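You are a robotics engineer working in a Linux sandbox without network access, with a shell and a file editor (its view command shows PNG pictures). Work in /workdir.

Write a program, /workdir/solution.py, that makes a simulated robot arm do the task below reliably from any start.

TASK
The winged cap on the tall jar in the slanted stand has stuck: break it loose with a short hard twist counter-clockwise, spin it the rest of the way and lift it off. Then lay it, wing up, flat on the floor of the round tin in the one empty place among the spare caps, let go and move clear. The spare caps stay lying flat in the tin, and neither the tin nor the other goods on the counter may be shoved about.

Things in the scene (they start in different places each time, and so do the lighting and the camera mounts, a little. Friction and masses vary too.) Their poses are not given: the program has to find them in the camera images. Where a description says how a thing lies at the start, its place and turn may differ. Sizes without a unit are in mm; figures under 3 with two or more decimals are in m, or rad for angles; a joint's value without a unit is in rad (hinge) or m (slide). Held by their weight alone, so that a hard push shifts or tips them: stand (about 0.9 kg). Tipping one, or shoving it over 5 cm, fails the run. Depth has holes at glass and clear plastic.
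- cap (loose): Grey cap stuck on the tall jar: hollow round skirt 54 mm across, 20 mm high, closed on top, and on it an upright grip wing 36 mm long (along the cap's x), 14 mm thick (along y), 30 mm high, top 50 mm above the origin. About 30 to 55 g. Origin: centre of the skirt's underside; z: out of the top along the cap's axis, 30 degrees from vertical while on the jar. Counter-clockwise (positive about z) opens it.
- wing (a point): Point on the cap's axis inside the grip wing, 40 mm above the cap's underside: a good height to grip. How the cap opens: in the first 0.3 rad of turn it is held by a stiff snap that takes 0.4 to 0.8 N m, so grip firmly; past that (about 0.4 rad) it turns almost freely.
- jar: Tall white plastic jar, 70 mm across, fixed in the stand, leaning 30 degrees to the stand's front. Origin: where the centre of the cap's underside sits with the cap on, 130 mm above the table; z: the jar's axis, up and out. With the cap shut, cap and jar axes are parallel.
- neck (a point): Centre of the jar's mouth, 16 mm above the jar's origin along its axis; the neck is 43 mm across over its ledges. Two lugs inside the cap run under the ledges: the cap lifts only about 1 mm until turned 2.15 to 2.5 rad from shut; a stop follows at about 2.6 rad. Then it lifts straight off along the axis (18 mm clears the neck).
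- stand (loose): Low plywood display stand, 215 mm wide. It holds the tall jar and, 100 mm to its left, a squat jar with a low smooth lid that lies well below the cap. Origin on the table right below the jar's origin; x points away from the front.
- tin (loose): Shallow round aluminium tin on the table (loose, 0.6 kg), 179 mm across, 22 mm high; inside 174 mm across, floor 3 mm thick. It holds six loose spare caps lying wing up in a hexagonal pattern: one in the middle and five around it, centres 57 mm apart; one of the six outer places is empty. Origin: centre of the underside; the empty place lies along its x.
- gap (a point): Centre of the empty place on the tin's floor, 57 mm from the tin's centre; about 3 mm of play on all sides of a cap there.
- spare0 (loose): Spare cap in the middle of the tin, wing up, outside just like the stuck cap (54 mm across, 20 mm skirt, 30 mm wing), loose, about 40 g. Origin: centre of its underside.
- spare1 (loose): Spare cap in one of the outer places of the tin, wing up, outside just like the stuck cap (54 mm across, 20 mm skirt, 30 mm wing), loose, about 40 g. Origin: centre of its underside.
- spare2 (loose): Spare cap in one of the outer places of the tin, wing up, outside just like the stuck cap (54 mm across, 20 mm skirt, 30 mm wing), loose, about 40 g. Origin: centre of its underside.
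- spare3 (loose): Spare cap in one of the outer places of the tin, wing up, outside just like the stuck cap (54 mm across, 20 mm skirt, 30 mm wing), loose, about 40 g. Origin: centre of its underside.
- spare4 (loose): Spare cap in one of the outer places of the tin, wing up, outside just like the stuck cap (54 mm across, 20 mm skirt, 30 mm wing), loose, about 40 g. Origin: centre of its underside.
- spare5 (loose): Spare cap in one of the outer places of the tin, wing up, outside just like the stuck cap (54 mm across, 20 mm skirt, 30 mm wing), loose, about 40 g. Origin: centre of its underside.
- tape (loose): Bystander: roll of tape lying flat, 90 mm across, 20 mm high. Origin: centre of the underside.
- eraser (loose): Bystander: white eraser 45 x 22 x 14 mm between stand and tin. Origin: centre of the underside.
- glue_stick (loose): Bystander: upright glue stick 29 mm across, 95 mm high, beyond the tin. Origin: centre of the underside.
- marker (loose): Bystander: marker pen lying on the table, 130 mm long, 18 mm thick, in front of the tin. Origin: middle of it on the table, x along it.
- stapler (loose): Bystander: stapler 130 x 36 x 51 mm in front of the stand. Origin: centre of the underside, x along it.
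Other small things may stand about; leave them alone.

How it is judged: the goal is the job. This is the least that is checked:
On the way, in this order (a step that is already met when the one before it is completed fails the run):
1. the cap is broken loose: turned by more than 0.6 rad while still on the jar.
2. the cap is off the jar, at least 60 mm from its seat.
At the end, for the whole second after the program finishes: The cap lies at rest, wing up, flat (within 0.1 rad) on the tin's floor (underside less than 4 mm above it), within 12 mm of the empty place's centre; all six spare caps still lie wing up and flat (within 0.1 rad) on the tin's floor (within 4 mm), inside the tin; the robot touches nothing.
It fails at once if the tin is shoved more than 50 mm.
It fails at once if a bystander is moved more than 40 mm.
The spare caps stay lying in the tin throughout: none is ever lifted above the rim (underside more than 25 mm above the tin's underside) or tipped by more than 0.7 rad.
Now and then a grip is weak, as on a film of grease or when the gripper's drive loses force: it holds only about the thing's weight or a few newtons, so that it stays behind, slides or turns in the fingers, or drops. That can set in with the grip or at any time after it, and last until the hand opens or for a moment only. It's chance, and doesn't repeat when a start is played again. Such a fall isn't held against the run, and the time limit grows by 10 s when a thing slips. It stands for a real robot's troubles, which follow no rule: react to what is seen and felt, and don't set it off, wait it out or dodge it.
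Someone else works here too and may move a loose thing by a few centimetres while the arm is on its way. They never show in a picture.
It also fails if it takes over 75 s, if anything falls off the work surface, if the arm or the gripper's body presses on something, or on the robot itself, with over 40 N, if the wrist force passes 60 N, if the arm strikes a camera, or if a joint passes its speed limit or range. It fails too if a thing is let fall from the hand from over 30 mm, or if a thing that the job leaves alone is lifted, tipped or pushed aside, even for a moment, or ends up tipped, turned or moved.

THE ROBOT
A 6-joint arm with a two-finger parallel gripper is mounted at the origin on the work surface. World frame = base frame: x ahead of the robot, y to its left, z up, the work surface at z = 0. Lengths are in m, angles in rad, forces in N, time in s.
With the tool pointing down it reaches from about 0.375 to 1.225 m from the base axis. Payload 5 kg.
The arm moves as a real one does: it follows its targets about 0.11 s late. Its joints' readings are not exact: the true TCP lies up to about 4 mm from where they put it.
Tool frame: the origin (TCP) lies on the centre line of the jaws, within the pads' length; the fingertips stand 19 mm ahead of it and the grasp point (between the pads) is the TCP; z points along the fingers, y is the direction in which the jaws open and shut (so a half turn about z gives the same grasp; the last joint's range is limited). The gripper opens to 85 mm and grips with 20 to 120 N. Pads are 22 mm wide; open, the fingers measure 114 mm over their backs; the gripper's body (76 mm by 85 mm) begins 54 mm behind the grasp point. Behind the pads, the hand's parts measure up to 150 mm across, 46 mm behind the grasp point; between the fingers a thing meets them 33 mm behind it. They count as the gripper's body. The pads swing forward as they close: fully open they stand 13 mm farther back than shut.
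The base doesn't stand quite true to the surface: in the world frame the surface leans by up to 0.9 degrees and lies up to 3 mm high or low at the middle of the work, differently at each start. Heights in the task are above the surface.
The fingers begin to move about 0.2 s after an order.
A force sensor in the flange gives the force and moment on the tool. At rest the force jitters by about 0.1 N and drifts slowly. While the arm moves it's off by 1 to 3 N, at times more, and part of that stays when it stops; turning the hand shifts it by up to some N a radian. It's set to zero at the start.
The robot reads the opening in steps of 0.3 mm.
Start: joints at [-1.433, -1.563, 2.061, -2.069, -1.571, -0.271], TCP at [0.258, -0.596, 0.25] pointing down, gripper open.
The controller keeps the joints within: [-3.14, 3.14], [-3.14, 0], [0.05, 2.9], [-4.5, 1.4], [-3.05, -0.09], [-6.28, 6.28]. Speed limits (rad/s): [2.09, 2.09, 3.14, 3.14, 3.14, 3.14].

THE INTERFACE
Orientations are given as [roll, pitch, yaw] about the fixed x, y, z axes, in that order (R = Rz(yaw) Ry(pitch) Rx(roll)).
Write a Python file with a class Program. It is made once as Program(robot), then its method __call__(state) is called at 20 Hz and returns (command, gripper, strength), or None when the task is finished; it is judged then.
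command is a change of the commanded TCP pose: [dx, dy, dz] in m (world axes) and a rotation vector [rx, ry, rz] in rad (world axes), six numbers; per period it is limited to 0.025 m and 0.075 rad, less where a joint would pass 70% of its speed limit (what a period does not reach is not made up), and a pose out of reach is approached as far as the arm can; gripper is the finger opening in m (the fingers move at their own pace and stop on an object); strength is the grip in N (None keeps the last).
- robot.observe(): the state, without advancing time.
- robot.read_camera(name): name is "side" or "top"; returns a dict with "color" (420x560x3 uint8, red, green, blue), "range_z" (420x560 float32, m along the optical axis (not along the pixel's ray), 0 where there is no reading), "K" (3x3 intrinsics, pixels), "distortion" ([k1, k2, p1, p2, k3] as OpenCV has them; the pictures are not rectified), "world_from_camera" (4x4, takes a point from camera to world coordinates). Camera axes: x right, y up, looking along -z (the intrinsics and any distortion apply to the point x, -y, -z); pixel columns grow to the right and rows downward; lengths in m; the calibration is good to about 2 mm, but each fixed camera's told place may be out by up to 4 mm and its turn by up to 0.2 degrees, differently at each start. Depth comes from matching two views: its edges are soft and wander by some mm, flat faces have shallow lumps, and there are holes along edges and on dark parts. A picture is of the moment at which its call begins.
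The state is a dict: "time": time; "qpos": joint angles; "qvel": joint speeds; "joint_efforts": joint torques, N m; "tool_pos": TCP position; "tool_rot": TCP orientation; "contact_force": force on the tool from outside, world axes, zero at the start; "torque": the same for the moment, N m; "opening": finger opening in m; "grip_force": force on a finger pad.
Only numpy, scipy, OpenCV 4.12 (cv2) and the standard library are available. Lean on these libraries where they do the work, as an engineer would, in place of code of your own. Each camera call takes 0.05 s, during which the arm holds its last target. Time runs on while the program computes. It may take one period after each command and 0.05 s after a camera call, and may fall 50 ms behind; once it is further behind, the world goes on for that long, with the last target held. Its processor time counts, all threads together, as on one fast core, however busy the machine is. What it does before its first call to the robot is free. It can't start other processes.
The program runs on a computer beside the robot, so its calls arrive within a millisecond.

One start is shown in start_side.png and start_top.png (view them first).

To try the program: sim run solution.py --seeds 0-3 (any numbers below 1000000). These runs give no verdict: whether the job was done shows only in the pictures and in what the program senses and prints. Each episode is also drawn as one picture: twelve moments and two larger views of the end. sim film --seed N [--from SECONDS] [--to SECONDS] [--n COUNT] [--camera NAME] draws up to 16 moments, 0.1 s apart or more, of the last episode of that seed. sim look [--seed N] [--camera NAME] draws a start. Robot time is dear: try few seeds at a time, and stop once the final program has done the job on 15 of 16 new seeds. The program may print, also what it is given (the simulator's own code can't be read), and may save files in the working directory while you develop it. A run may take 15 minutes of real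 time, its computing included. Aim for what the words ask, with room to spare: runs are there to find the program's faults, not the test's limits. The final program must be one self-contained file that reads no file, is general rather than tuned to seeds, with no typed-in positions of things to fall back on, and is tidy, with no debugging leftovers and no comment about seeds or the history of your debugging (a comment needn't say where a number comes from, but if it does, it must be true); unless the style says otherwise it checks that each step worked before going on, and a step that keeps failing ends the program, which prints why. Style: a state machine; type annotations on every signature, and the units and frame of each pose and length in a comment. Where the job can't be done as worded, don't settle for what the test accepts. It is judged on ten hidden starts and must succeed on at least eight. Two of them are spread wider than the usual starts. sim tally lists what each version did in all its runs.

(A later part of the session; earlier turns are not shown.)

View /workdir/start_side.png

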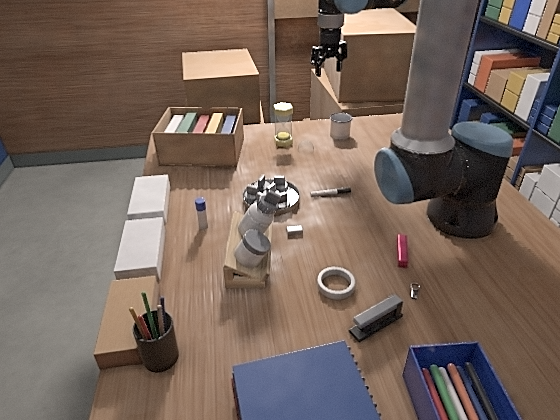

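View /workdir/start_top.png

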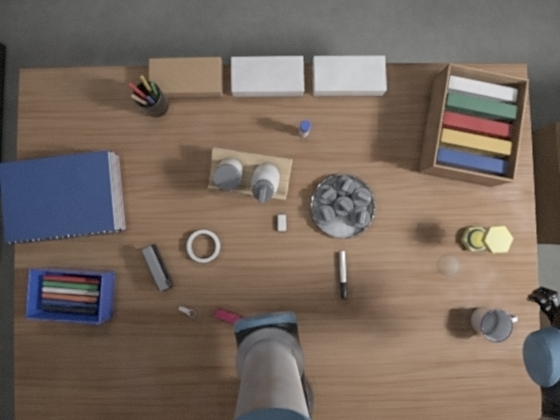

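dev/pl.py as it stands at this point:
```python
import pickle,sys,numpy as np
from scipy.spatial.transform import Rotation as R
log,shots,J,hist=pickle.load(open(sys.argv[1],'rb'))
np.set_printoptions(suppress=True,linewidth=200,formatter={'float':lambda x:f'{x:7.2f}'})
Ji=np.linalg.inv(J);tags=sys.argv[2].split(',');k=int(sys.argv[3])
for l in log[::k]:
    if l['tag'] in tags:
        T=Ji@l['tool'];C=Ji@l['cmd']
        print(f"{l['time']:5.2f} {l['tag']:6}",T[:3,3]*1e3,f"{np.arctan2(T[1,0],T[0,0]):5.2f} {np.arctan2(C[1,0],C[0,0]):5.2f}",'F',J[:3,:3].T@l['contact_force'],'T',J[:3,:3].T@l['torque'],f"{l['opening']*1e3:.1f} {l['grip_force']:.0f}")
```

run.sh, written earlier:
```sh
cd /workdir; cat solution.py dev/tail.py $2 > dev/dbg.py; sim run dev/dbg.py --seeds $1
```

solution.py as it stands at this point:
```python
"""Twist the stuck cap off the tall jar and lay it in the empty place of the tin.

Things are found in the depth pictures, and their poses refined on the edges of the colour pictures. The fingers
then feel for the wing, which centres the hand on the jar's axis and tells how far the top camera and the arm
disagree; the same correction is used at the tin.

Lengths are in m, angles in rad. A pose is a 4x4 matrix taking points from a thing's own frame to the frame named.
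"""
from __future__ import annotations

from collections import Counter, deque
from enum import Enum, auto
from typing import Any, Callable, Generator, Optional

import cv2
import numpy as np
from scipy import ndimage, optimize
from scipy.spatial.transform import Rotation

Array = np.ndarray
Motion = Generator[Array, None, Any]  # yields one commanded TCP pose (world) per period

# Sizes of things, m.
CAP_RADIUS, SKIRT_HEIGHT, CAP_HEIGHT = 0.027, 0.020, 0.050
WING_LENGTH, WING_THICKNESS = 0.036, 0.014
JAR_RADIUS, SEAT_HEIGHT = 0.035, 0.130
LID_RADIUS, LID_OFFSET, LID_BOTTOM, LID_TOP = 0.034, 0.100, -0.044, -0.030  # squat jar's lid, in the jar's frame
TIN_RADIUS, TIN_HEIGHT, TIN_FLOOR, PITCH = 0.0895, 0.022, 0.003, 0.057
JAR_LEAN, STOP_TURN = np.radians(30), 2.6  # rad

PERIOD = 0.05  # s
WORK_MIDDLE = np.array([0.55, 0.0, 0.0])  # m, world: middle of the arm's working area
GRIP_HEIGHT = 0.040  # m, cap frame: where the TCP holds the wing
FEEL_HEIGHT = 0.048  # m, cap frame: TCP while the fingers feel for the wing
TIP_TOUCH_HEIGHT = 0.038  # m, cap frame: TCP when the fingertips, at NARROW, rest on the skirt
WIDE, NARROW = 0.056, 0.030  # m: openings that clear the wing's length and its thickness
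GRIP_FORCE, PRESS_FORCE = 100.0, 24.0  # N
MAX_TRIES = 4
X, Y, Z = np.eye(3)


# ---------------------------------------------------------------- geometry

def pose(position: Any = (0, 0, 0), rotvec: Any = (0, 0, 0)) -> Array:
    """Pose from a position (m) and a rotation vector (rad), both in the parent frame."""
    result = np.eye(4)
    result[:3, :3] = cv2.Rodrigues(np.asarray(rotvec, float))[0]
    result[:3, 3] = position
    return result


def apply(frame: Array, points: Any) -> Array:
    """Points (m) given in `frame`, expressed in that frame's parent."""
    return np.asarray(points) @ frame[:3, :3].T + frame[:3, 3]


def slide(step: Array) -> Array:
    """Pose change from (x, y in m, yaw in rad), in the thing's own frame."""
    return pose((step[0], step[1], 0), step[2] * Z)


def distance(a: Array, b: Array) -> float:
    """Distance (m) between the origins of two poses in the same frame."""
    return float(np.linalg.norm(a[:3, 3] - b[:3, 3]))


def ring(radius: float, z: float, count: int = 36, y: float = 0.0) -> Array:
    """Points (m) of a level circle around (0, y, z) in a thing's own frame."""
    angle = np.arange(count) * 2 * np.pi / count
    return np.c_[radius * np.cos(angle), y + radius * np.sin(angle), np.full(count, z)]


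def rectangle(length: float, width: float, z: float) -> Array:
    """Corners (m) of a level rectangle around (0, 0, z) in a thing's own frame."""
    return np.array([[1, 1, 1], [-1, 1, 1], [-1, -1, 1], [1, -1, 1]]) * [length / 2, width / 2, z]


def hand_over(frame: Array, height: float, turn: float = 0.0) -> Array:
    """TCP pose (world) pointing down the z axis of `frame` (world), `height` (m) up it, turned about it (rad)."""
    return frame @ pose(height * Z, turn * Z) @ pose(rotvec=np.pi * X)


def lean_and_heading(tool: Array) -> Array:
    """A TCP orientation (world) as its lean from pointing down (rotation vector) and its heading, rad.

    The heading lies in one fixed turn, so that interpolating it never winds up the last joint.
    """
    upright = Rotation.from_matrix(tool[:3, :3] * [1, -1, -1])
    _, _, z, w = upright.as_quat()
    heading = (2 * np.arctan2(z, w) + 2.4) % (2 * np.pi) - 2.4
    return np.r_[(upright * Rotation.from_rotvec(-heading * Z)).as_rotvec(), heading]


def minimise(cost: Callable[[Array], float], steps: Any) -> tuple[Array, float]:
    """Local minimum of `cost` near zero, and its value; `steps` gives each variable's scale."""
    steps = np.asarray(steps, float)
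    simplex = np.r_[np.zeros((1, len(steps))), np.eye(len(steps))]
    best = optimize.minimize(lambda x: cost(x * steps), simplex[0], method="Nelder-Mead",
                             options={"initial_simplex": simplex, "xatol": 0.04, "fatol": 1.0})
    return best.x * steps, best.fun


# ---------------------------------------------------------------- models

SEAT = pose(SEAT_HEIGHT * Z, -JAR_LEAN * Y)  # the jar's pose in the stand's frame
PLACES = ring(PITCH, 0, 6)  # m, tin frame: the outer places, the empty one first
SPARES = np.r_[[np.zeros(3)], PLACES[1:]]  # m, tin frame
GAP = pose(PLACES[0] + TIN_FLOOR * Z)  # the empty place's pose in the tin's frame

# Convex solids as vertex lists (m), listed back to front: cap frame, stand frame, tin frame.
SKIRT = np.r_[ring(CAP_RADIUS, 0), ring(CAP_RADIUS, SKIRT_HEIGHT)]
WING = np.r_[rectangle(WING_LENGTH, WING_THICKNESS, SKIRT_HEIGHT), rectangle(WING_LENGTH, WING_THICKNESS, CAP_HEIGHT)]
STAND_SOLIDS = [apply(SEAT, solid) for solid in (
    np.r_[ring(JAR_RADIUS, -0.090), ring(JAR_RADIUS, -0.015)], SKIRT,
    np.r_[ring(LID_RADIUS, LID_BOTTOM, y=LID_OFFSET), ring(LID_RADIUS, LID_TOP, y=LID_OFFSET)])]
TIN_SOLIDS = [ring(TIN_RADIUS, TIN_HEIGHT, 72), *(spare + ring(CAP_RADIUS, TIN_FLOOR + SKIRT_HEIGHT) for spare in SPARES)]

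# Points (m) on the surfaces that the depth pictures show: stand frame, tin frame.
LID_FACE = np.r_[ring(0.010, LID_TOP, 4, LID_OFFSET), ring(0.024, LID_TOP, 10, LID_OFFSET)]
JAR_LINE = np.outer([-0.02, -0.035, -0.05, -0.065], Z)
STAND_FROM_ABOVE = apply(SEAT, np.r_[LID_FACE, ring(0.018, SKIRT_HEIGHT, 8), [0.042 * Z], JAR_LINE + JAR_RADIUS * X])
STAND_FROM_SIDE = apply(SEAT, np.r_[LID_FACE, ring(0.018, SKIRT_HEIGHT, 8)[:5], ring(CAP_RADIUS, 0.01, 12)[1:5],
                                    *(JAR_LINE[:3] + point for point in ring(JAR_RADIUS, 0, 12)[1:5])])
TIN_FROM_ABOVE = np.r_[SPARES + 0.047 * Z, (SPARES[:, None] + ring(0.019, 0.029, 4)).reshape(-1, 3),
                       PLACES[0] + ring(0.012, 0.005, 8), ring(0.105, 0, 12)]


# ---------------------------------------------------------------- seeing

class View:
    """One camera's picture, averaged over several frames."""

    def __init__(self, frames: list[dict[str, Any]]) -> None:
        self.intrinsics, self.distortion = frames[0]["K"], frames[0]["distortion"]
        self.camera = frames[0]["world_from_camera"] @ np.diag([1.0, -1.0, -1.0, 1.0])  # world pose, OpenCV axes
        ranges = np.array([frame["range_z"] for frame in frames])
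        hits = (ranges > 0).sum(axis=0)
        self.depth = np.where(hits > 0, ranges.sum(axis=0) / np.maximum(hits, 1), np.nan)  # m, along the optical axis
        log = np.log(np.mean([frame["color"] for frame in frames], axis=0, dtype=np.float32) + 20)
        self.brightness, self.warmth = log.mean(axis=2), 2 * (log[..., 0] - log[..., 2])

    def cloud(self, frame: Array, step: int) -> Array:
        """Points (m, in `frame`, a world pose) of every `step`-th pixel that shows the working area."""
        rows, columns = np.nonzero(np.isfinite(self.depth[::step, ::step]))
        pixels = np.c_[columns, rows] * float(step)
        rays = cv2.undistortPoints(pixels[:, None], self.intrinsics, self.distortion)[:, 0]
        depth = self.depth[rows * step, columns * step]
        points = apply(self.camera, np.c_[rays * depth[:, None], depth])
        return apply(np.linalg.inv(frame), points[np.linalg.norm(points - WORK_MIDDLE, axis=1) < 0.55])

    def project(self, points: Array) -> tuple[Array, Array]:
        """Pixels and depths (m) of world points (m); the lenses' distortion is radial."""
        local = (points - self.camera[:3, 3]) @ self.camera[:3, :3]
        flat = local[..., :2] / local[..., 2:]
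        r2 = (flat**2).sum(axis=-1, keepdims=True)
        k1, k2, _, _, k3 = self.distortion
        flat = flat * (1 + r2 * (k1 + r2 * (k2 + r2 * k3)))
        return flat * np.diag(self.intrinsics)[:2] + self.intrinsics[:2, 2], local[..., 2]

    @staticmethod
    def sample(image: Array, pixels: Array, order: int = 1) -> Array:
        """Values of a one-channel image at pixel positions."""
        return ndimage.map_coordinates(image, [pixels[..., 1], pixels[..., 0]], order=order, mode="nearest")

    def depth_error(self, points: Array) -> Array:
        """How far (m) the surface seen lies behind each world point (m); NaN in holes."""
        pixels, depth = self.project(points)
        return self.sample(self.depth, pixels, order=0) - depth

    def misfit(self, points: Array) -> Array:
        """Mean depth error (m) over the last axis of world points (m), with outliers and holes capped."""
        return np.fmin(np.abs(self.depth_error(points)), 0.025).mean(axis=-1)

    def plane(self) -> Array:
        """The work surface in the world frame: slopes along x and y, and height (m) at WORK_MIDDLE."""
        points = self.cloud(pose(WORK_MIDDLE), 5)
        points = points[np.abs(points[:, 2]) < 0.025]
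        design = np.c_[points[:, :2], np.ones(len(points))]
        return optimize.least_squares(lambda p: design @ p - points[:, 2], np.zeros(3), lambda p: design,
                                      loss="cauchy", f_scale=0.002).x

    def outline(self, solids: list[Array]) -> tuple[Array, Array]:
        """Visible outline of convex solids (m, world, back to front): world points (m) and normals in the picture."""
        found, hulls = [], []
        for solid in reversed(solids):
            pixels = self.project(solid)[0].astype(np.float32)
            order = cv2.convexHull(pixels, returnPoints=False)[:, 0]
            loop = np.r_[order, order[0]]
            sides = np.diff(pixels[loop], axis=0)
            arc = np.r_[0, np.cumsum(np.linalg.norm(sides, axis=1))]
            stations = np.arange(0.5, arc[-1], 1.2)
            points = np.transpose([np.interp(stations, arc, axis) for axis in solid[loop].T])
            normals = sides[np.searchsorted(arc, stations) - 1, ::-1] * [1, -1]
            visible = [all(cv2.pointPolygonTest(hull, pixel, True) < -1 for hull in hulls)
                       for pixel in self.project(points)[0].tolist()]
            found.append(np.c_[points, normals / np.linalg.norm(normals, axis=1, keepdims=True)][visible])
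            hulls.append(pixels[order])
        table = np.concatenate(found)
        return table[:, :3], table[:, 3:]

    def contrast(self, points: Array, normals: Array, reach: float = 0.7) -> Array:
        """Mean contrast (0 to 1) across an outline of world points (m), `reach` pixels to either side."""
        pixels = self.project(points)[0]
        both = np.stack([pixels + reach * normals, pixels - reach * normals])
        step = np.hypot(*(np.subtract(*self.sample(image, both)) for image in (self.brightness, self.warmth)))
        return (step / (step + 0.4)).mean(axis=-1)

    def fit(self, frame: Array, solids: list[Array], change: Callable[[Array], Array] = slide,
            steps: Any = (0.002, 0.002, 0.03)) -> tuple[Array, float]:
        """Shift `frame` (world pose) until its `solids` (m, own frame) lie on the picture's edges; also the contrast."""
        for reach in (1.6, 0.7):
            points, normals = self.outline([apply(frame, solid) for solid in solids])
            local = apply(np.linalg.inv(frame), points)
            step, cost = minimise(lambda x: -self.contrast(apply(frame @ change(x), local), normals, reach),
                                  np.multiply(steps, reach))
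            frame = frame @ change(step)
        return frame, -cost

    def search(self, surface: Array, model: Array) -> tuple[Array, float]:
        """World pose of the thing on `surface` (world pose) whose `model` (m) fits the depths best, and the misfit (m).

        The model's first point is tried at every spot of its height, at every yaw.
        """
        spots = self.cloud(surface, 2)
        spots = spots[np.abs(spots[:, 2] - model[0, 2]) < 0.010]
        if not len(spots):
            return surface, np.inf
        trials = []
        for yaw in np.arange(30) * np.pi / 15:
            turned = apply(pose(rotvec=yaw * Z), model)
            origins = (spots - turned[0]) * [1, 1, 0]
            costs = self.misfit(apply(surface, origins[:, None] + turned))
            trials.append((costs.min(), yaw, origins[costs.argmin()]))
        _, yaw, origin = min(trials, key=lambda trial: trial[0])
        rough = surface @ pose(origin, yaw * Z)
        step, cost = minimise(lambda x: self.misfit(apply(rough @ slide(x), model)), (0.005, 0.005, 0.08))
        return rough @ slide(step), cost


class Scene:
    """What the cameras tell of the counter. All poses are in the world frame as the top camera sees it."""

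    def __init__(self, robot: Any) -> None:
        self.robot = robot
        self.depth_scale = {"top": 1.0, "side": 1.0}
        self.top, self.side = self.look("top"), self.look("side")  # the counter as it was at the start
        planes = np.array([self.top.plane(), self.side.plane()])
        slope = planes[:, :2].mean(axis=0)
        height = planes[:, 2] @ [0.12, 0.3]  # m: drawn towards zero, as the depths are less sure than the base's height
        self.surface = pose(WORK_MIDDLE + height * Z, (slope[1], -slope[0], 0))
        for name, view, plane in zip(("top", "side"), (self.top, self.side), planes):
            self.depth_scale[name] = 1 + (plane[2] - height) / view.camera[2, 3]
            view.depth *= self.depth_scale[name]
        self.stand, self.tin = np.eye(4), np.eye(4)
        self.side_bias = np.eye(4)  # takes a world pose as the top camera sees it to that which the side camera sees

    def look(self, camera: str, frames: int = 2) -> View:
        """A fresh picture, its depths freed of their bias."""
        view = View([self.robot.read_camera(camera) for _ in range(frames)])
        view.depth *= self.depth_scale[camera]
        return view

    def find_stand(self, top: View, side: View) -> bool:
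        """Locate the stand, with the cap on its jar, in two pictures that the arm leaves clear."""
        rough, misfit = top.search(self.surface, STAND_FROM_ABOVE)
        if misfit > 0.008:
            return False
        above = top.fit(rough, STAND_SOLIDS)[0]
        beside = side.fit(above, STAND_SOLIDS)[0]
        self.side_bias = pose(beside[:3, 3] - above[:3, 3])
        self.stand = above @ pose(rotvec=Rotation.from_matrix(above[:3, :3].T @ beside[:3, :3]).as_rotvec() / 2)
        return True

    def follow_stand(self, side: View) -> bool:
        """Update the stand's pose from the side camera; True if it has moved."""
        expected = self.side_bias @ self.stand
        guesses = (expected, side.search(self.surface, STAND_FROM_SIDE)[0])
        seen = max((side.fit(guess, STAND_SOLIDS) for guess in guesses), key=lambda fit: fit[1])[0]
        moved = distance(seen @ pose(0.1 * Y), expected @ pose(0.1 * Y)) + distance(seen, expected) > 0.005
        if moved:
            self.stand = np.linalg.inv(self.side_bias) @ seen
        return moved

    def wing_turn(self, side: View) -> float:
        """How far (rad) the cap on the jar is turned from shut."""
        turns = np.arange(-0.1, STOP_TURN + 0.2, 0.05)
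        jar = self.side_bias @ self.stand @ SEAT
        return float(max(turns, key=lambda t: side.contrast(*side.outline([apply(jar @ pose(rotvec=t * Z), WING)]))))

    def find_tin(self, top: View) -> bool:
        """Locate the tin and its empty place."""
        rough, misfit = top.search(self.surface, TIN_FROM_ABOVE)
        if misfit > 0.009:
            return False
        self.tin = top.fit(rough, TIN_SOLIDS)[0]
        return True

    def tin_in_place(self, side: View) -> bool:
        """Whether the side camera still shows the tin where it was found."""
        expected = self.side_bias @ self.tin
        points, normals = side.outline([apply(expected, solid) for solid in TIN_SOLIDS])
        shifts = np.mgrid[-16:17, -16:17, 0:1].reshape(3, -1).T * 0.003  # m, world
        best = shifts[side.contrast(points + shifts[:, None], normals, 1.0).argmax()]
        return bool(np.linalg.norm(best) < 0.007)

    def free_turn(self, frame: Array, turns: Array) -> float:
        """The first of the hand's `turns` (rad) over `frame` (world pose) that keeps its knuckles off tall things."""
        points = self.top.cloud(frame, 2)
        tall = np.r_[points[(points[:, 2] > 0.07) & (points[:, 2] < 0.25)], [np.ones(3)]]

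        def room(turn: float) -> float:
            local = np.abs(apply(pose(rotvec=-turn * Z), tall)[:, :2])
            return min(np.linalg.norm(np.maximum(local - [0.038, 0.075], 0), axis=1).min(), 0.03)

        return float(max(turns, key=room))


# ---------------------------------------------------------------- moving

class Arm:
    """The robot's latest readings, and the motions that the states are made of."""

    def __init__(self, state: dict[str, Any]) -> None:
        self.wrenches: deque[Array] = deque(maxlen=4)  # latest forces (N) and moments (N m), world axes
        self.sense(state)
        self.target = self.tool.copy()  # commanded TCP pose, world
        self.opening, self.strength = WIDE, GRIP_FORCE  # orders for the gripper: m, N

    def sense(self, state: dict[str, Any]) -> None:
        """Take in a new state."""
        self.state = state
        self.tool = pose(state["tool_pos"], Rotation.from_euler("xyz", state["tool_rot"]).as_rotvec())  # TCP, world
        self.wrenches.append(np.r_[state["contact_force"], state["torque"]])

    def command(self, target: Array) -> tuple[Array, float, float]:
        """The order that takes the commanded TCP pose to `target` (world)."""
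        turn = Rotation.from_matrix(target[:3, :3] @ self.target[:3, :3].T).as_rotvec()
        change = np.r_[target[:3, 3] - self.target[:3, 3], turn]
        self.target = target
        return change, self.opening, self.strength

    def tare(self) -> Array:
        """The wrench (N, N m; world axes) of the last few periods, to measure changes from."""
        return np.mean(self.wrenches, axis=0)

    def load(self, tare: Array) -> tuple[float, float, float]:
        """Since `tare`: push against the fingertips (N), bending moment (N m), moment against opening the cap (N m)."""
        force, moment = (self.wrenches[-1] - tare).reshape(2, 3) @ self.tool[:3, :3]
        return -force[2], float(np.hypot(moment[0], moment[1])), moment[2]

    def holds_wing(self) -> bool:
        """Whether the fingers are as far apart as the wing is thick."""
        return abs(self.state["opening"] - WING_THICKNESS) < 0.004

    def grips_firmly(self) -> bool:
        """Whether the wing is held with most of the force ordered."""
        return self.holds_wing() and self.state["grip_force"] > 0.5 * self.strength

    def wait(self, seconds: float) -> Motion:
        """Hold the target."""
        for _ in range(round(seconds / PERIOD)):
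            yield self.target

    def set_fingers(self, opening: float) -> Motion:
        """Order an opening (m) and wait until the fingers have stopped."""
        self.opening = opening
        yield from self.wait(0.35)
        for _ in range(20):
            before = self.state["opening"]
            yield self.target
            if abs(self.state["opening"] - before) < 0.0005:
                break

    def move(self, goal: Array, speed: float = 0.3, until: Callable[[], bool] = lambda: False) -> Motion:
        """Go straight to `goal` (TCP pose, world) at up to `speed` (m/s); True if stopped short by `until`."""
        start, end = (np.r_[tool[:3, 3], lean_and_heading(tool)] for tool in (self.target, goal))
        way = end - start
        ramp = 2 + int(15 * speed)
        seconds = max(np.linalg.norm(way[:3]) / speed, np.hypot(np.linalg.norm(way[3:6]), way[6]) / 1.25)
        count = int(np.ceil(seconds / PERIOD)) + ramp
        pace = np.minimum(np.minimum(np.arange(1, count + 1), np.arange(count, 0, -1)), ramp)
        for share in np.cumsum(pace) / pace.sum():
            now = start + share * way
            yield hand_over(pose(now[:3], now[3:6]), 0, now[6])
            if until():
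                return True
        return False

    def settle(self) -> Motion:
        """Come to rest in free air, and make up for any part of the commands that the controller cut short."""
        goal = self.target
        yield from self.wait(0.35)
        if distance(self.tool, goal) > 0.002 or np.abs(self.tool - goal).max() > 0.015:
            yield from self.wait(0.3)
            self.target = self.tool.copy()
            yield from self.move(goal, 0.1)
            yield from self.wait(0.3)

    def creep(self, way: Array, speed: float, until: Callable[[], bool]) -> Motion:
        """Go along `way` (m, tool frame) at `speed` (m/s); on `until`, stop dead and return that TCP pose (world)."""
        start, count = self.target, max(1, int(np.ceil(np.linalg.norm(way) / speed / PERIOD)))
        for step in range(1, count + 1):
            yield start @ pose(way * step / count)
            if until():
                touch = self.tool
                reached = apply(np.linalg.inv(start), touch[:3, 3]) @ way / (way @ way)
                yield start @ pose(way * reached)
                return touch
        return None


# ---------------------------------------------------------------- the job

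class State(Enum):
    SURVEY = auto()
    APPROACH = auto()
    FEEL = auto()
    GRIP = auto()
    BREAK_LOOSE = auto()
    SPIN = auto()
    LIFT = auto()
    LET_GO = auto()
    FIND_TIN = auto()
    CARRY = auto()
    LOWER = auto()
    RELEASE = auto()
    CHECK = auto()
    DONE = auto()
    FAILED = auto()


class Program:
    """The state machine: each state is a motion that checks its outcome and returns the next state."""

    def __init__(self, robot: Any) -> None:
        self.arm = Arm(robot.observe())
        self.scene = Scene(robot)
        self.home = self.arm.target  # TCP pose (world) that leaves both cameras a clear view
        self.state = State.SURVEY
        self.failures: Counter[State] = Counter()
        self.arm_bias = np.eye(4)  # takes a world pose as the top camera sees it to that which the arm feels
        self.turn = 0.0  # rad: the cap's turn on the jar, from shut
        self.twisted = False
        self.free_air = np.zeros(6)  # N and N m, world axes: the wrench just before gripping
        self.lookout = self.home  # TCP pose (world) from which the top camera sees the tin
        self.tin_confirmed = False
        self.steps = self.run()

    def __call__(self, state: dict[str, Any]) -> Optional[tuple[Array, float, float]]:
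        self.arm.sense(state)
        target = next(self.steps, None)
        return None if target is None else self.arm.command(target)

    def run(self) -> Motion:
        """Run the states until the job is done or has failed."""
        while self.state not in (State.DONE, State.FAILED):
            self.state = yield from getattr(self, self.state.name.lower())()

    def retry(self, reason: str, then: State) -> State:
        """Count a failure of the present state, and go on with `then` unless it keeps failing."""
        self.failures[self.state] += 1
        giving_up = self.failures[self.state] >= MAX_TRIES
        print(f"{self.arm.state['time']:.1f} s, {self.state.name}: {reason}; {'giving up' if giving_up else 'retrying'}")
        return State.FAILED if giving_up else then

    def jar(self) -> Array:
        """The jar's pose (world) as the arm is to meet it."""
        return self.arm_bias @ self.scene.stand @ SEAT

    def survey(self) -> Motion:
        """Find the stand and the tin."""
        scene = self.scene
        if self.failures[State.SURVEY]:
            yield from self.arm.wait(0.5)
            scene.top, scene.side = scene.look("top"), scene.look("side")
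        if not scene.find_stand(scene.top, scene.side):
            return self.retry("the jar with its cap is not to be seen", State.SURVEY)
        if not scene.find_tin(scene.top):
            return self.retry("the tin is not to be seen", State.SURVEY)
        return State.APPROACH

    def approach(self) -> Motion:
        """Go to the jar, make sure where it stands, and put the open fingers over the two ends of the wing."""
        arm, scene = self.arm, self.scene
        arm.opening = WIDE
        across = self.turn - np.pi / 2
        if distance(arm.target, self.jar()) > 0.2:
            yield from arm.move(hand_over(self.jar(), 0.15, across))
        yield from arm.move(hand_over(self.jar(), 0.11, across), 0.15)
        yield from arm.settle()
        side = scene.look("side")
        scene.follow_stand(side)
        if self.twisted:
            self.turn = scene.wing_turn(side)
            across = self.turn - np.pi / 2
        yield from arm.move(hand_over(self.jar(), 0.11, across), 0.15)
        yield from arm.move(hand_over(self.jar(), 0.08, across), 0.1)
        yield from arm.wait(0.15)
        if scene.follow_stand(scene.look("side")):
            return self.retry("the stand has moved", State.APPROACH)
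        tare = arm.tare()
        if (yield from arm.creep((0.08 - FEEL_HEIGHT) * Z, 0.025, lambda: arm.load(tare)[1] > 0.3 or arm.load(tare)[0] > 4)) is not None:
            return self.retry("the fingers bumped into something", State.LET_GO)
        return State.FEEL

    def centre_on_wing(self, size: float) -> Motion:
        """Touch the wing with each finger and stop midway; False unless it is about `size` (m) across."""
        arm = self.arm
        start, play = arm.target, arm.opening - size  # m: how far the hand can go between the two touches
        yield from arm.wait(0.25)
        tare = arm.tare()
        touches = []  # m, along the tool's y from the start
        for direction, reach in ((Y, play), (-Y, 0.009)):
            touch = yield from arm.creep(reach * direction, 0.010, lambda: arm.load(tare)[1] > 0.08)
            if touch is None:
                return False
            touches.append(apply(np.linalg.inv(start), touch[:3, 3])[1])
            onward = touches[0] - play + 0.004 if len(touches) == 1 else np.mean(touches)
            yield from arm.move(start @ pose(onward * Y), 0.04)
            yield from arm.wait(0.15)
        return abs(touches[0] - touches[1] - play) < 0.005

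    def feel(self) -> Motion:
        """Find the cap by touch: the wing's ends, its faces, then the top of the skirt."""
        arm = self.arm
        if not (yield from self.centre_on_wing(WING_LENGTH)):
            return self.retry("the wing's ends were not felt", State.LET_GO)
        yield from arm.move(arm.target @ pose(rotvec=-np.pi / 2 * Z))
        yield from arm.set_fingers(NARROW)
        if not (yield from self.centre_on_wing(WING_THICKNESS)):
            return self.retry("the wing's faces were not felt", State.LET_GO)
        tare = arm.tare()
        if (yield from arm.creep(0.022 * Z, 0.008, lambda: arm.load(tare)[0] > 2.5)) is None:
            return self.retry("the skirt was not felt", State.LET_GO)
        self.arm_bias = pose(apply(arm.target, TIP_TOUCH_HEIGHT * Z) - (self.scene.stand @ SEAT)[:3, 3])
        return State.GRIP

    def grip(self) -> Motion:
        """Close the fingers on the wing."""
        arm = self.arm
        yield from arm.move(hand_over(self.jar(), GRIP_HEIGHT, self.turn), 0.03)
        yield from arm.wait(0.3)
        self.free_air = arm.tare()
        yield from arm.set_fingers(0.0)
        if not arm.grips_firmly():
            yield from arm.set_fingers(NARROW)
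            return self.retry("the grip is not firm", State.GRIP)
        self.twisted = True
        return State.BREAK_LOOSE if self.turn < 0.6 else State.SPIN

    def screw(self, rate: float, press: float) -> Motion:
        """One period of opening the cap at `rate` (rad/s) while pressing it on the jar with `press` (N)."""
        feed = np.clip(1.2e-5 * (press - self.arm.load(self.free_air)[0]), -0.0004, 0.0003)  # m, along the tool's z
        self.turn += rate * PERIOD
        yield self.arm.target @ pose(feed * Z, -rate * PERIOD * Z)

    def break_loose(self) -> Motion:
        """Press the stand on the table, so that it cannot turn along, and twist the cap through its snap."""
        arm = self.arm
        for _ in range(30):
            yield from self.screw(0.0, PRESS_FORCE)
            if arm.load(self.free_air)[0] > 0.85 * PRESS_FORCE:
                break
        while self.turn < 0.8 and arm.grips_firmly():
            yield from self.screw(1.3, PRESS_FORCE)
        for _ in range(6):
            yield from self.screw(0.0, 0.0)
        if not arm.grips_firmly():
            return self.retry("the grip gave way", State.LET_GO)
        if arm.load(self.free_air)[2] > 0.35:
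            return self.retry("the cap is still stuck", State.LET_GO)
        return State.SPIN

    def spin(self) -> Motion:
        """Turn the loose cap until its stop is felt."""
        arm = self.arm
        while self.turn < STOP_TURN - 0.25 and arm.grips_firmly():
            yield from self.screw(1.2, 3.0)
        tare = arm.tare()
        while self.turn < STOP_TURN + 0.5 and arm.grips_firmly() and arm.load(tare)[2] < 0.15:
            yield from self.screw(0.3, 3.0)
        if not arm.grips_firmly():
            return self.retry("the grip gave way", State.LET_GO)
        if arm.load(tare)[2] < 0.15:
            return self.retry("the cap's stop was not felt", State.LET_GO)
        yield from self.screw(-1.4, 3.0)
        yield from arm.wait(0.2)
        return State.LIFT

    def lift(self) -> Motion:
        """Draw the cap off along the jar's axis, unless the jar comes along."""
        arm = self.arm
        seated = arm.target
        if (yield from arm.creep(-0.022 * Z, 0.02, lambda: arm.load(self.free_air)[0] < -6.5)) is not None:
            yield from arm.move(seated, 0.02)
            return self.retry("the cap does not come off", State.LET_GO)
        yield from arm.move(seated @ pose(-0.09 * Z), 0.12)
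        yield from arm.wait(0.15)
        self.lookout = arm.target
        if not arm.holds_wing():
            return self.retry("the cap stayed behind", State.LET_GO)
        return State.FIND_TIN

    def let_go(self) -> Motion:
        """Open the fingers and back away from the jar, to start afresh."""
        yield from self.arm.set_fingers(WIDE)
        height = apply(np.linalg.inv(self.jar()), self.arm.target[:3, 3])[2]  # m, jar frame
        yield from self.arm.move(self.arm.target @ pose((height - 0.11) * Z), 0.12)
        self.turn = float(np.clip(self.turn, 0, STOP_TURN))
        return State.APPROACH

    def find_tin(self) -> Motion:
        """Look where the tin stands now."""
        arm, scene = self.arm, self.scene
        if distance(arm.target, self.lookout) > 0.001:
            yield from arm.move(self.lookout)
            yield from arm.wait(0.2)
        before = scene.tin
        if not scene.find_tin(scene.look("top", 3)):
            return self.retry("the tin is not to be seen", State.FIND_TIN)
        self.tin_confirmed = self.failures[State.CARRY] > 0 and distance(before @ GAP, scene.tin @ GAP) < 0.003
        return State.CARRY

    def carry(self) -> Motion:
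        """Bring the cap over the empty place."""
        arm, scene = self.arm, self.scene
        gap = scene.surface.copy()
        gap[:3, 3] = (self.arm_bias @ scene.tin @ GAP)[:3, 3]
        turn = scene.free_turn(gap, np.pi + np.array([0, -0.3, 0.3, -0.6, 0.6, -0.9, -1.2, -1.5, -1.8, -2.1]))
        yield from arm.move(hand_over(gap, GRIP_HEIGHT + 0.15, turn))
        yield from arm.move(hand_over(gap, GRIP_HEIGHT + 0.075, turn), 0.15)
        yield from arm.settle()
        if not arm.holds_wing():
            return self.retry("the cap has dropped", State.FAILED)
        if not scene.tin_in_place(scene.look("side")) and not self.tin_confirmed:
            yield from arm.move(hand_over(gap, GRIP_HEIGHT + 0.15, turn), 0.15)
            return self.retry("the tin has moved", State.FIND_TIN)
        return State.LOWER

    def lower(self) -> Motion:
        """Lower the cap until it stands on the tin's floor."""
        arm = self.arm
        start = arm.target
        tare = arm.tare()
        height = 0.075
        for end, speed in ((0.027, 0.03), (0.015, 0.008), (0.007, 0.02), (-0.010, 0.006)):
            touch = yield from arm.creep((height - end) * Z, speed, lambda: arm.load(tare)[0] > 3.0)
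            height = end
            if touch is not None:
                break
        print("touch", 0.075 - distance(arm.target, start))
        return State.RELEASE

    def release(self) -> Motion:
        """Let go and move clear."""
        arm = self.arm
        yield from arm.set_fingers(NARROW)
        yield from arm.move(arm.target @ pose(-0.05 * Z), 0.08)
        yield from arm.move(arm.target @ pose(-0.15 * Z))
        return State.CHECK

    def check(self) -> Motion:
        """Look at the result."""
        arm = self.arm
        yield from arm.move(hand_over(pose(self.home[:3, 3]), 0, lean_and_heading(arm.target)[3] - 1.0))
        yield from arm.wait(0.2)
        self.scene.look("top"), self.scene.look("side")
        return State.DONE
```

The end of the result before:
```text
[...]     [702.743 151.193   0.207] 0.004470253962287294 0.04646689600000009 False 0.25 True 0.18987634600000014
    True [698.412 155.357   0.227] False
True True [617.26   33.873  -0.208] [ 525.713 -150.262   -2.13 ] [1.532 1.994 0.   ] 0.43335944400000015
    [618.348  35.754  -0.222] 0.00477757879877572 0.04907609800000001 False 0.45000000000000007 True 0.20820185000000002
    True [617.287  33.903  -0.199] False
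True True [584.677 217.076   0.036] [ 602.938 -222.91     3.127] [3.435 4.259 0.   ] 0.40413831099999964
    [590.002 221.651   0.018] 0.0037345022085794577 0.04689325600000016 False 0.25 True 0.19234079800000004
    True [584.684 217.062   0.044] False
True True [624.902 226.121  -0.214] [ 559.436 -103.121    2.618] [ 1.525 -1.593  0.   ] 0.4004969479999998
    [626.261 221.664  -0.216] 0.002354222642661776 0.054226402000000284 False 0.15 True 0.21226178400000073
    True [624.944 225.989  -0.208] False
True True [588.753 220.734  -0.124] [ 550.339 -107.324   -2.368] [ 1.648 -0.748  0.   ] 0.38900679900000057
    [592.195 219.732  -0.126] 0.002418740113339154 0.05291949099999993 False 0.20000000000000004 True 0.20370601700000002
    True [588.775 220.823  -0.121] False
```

```bash
cd /workdir; python3 - <<'E'
s=open('solution.py').read()
a=s.index('    def wing_turn');b=s.index('    def find_tin(self, top')
s=s[:a]+s[b:]
s=s.replace('''        side = scene.look("side")
        scene.follow_stand(side)
        if self.twisted:
            self.turn = scene.wing_turn(side)
            across = self.turn - np.pi / 2
''','''        scene.follow_stand(scene.look("side"))
''')
open('solution.py','w').write(s)
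E
time sh dev/run.sh 0,2,3; python3 dev/pl.py data/log_45177.pkl BREAK_LOOSE,SPIN,LIFT 2
```

```text
seed 0: ran (37.45 s, 1.0 s of it while the program computed)
  peaks (forces smoothed over 0.04 s; joint_speed as a share of its limit): {'wrist_N': 21.27, 'joint_speed': 0.49}
  printed:
    id 45177
       bias [-1.2  1.9  1.1]
    touch 0.0017368866326435695
    APPROACH@0.2 FEEL@6.9 GRIP@16.4 BREAK_LOOSE@17.3 SPIN@18.8 LIFT@21.6 CARRY@23.6 LOWER@26.9 RELEASE@31.7 CHECK@33.7 DONE@36.0
seed 2: ran (52.9 s, 1.2 s of it while the program computed)
  peaks (forces smoothed over 0.04 s; joint_speed as a share of its limit): {'wrist_N': 21.43, 'joint_speed': 0.41}
  printed:
    id 44603
       bias [-1.5  2.1 -1.4]
    19.0 s, SPIN: the grip gave way; retrying
       bias [-1.8  1.9 -1.9]
    touch 0.0020771625639283975
    APPROACH@0.2 FEEL@6.6 GRIP@16.4 BREAK_LOOSE@17.3 SPIN@18.8 LET_GO@19.0 APPROACH@20.3 FEEL@24.7 GRIP@34.5 SPIN@35.4 LIFT@37.9 CARRY@39.9 LOWER@42.6 RELEASE@47.4 CHECK@49.4 DONE@51.4
seed 3: ran (38.04 s, 1.09 s of it while the program computed)
  peaks (forces smoothed over 0.04 s; joint_speed as a share of its limit): {'wrist_N': 22.11, 'joint_speed': 0.43}
  printed:
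    id 45936
       bias [-0.6  4.7 -2. ]
    touch 0.0001931896587184373
    APPROACH@0.2 FEEL@7.2 GRIP@16.6 BREAK_LOOSE@17.5 SPIN@19.2 LIFT@22.0 CARRY@24.0 LOWER@27.4 RELEASE@32.4 CHECK@34.4 DONE@36.5
seed 0 drawn, picture: /workdir/pics/film_11_0.png
seed 2 drawn, picture: /workdir/pics/film_11_2.png
seed 3 drawn, picture: /workdir/pics/film_11_3.png
3 run
17.26 BREAK_LOOSE [   0.20    0.04   40.12] -0.00 -0.00 F [  -8.24   -4.63    5.05] T [  -0.26    1.47    0.07] 12.5 97
17.36 BREAK_LOOSE [   0.22    0.03   40.06] -0.00 -0.00 F [  -9.94   -6.24   10.92] T [  -0.56    1.90    0.09] 12.5 98
17.46 BREAK_LOOSE [   0.45    0.02   39.86] -0.00 -0.00 F [  -8.50   -6.76   12.91] T [  -0.80    1.48    0.09] 12.5 98
17.56 BREAK_LOOSE [   0.68    0.05   39.67] -0.00 -0.00 F [  -8.17   -7.68   15.62] T [  -0.91    1.33    0.10] 12.5 99
17.66 BREAK_LOOSE [   0.88    0.08   39.52] -0.00 -0.00 F [  -7.75   -7.52   17.98] T [  -0.97    1.22    0.11] 12.5 99
17.76 BREAK_LOOSE [   1.02    0.11   39.41] -0.00 -0.00 F [  -7.41   -7.78   19.74] T [  -0.99    1.14    0.11] 12.5 99
17.86 BREAK_LOOSE [   1.12    0.13   39.34]  0.00  0.13 F [  -7.26   -6.68   20.44] T [  -0.85    1.11    0.03] 12.5 100
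17.96 BREAK_LOOSE [   1.04    0.28   39.22]  0.07  0.26 F [  -7.47   -2.77   14.45] T [   0.30    1.07   -0.31] 12.5 99
18.06 BREAK_LOOSE [   0.86    0.11   38.91]  0.19  0.39 F [  -5.61   -7.94    6.05] T [  -0.47    0.30   -0.64] 12.5 98
18.16 BREAK_LOOSE [   1.14   -0.04   38.66]  0.32  0.52 F [  -4.44  -14.11    8.58] T [  -1.99   -0.31   -0.40] 12.5 98
18.26 BREAK_LOOSE [   1.50   -0.16   38.40]  0.45  0.65 F [  -2.39  -18.66   12.31] T [  -3.01   -0.87   -0.14] 12.5 99
18.36 BREAK_LOOSE [   2.01   -0.12   38.28]  0.58  0.78 F [   0.48  -17.35   17.29] T [  -2.33   -1.52    0.06] 12.5 99
18.46 BREAK_LOOSE [   2.12    0.12   38.12]  0.71  0.84 F [  -1.65  -14.28   15.26] T [  -0.92   -1.18    0.09] 12.5 99
18.56 BREAK_LOOSE [   2.11    0.26   38.09]  0.81  0.84 F [  -1.80  -14.16   16.48] T [  -0.62   -1.16    0.05] 12.5 99
18.66 BREAK_LOOSE [   1.89    0.28   38.28]  0.84  0.84 F [  -2.40  -13.61   11.25] T [  -0.52   -0.88    0.07] 12.5 99
18.76 SPIN   [   1.63    0.25   38.49]  0.84  0.90 F [  -3.44  -13.06    9.65] T [  -0.37   -0.60    0.09] 12.5 98
18.86 SPIN   [   1.44    0.20   38.68]  0.87  1.02 F [  -3.66  -13.04    8.62] T [  -0.58   -0.45    0.08] 12.5 98
18.96 SPIN   [   1.33    0.17   38.81]  0.97  1.14 F [  -3.39  -14.57    7.82] T [  -0.62   -0.35    0.10] 12.5 98
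19.06 SPIN   [   1.20    0.15   38.90]  1.08  1.26 F [  -3.58  -16.65    7.09] T [  -0.63   -0.21    0.12] 12.5 98
19.16 SPIN   [   1.13    0.12   38.97]  1.20  1.38 F [  -3.42  -18.19    7.63] T [  -0.81   -0.25    0.11] 12.5 98
19.26 SPIN   [   1.13    0.12   39.08]  1.32  1.50 F [  -3.44  -18.83    6.67] T [  -0.80   -0.24    0.13] 12.5 98
19.36 SPIN   [   1.07    0.11   39.17]  1.44  1.62 F [  -2.86  -20.53    4.21] T [  -0.91   -0.19    0.15] 12.5 98
19.46 SPIN   [   1.02    0.06   39.22]  1.56  1.75 F [  -1.03  -20.89    5.93] T [  -1.14   -0.28    0.14] 12.5 98
19.56 SPIN   [   1.08    0.07   39.31]  1.68  1.87 F [   1.38  -21.79    5.50] T [  -1.06   -0.37    0.14] 12.5 98
19.66 SPIN   [   1.08    0.08   39.39]  1.80  1.99 F [   1.20  -20.66    6.29] T [  -0.96   -0.36    0.15] 12.5 98
19.76 SPIN   [   1.07    0.11   39.45]  1.92  2.11 F [   2.76  -21.97    5.80] T [  -0.87   -0.40    0.16] 12.5 98
19.86 SPIN   [   1.06    0.12   39.53]  2.04  2.23 F [   3.72  -22.22    5.10] T [  -0.74   -0.43    0.15] 12.5 98
19.96 SPIN   [   1.05    0.15   39.60]  2.16  2.35 F [   6.00  -21.42    6.26] T [  -0.62   -0.44    0.16] 12.5 98
20.06 SPIN   [   1.03    0.17   39.66]  2.28  2.42 F [   6.37  -20.62    4.14] T [  -0.47   -0.43    0.16] 12.5 98
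20.16 SPIN   [   1.00    0.19   39.71]  2.38  2.45 F [   7.97  -20.75    4.97] T [  -0.36   -0.42    0.17] 12.5 98
20.26 SPIN   [   0.97    0.19   39.75]  2.43  2.48 F [   8.18  -19.60    4.77] T [  -0.29   -0.39    0.16] 12.5 98
20.36 SPIN   [   0.92    0.20   39.79]  2.46  2.51 F [   7.52  -19.68    4.60] T [  -0.26   -0.35    0.16] 12.5 98
20.46 SPIN   [   0.89    0.20   39.83]  2.49  2.54 F [   8.13  -19.14    4.18] T [  -0.22   -0.32    0.15] 12.5 98
20.56 SPIN   [   0.86    0.20   39.87]  2.52  2.57 F [   8.62  -18.93    3.80] T [  -0.20   -0.30    0.16] 12.5 98
20.66 SPIN   [   0.84    0.20   39.89]  2.55  2.60 F [   8.57  -18.91    3.23] T [  -0.16   -0.28    0.16] 12.5 98
20.76 SPIN   [   0.81    0.20   39.91]  2.58  2.63 F [   8.57  -18.61    3.40] T [  -0.13   -0.26    0.15] 12.5 98
20.86 SPIN   [   0.80    0.20   39.93]  2.61  2.66 F [   9.44  -18.79    3.88] T [  -0.11   -0.24    0.16] 12.5 98
20.96 SPIN   [   0.78    0.20   39.95]  2.64  2.69 F [   9.56  -18.20    3.48] T [  -0.06   -0.22    0.15] 12.5 98
21.06 SPIN   [   0.75    0.21   39.95]  2.67  2.72 F [   9.45  -18.39    3.48] T [  -0.02   -0.19    0.15] 12.5 98
21.16 SPIN   [   0.75    0.21   39.98]  2.70  2.75 F [  10.08  -17.89    3.34] T [  -0.05   -0.23    0.14] 12.5 98
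21.26 SPIN   [   0.85    0.18   40.03]  2.73  2.78 F [  11.48  -18.78    4.23] T [  -0.39   -0.48    0.06] 12.5 98
21.36 SPIN   [   0.92    0.14   40.07]  2.76  2.71 F [  11.25  -19.04    4.43] T [  -0.50   -0.52   -0.09] 12.5 98
21.46 SPIN   [   0.80    0.17   40.07]  2.73  2.71 F [   9.21  -17.13    2.80] T [  -0.06   -0.16    0.13] 12.5 97
21.56 LIFT   [   0.68    0.20   40.04]  2.71  2.71 F [   9.18  -16.93    2.63] T [   0.09   -0.10    0.15] 12.5 97
21.66 LIFT   [   0.46    0.18   40.36]  2.71  2.71 F [   7.34  -16.67   -1.16] T [   0.09    0.45    0.17] 12.5 97
21.76 LIFT   [   0.06    0.10   41.76]  2.71  2.71 F [   7.06  -16.95   -1.42] T [  -0.08    0.68    0.17] 12.5 97
21.86 LIFT   [  -0.29   -0.01   43.54]  2.71  2.71 F [   7.25  -19.03   -2.54] T [  -0.43    0.79    0.09] 12.5 98
21.96 LIFT   [  -0.18   -0.03   45.56]  2.71  2.71 F [   6.44  -18.71   -3.84] T [  -0.64    0.92    0.02] 12.5 98
22.06 LIFT   [  -0.08   -0.03   47.60]  2.71  2.71 F [   7.42  -19.57   -1.07] T [  -0.70    0.57    0.16] 12.5 98
22.16 LIFT   [   0.07   -0.00   49.67]  2.71  2.71 F [   5.76  -19.31   -1.10] T [  -0.67    0.86    0.18] 12.5 98
22.26 LIFT   [   0.09    0.10   51.70]  2.71  2.71 F [   6.88  -17.67   -1.44] T [  -0.10    0.67    0.18] 12.5 98
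22.36 LIFT   [   0.07    0.09   53.69]  2.71  2.71 F [   6.79  -17.29   -1.22] T [  -0.18    0.65    0.18] 12.5 98
22.46 LIFT   [  -0.02    0.00   55.65]  2.71  2.71 F [   6.11  -18.92   -1.05] T [  -0.68    0.88    0.18] 12.5 98
22.56 LIFT   [  -0.03   -0.01   57.64]  2.71  2.71 F [   6.55  -19.88   -1.12] T [  -0.68    0.87    0.18] 12.5 98
22.66 LIFT   [  -0.04   -0.01   59.64]  2.71  2.71 F [   6.13  -19.73   -0.86] T [  -0.68    0.87    0.18] 12.5 98
22.76 LIFT   [  -0.08   -0.02   62.00]  2.71  2.71 F [   6.06  -19.53   -0.99] T [  -0.68    0.87    0.17] 12.5 98
22.86 LIFT   [  -0.17   -0.06   67.68]  2.71  2.71 F [   6.79  -18.61   -2.47] T [  -0.67    0.87    0.17] 12.5 98
22.96 LIFT   [  -0.09   -0.03   77.07]  2.71  2.71 F [   4.78  -19.33   -1.06] T [  -0.68    0.87    0.18] 12.5 98
23.06 LIFT   [  -0.01    0.00   87.40]  2.71  2.71 F [   6.08  -20.41    0.17] T [  -0.69    0.87    0.17] 12.5 98
23.16 LIFT   [   0.02    0.01   97.86]  2.71  2.71 F [   5.38  -19.06   -0.42] T [  -0.68    0.88    0.18] 12.5 98
23.26 LIFT   [   0.03    0.02  108.33]  2.71  2.71 F [   6.15  -19.71   -0.40] T [  -0.67    0.88    0.18] 12.5 98
23.36 LIFT   [   0.03    0.02  118.72]  2.71  2.71 F [   6.41  -19.12   -0.69] T [  -0.68    0.88    0.18] 12.5 98
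23.46 LIFT   [   0.16    0.06  126.62]  2.71  2.71 F [   6.61  -19.68    0.40] T [  -0.67    0.87    0.18] 12.5 98

real	1m13.305s
user	0m0.039s
sys	0m0.000s
```

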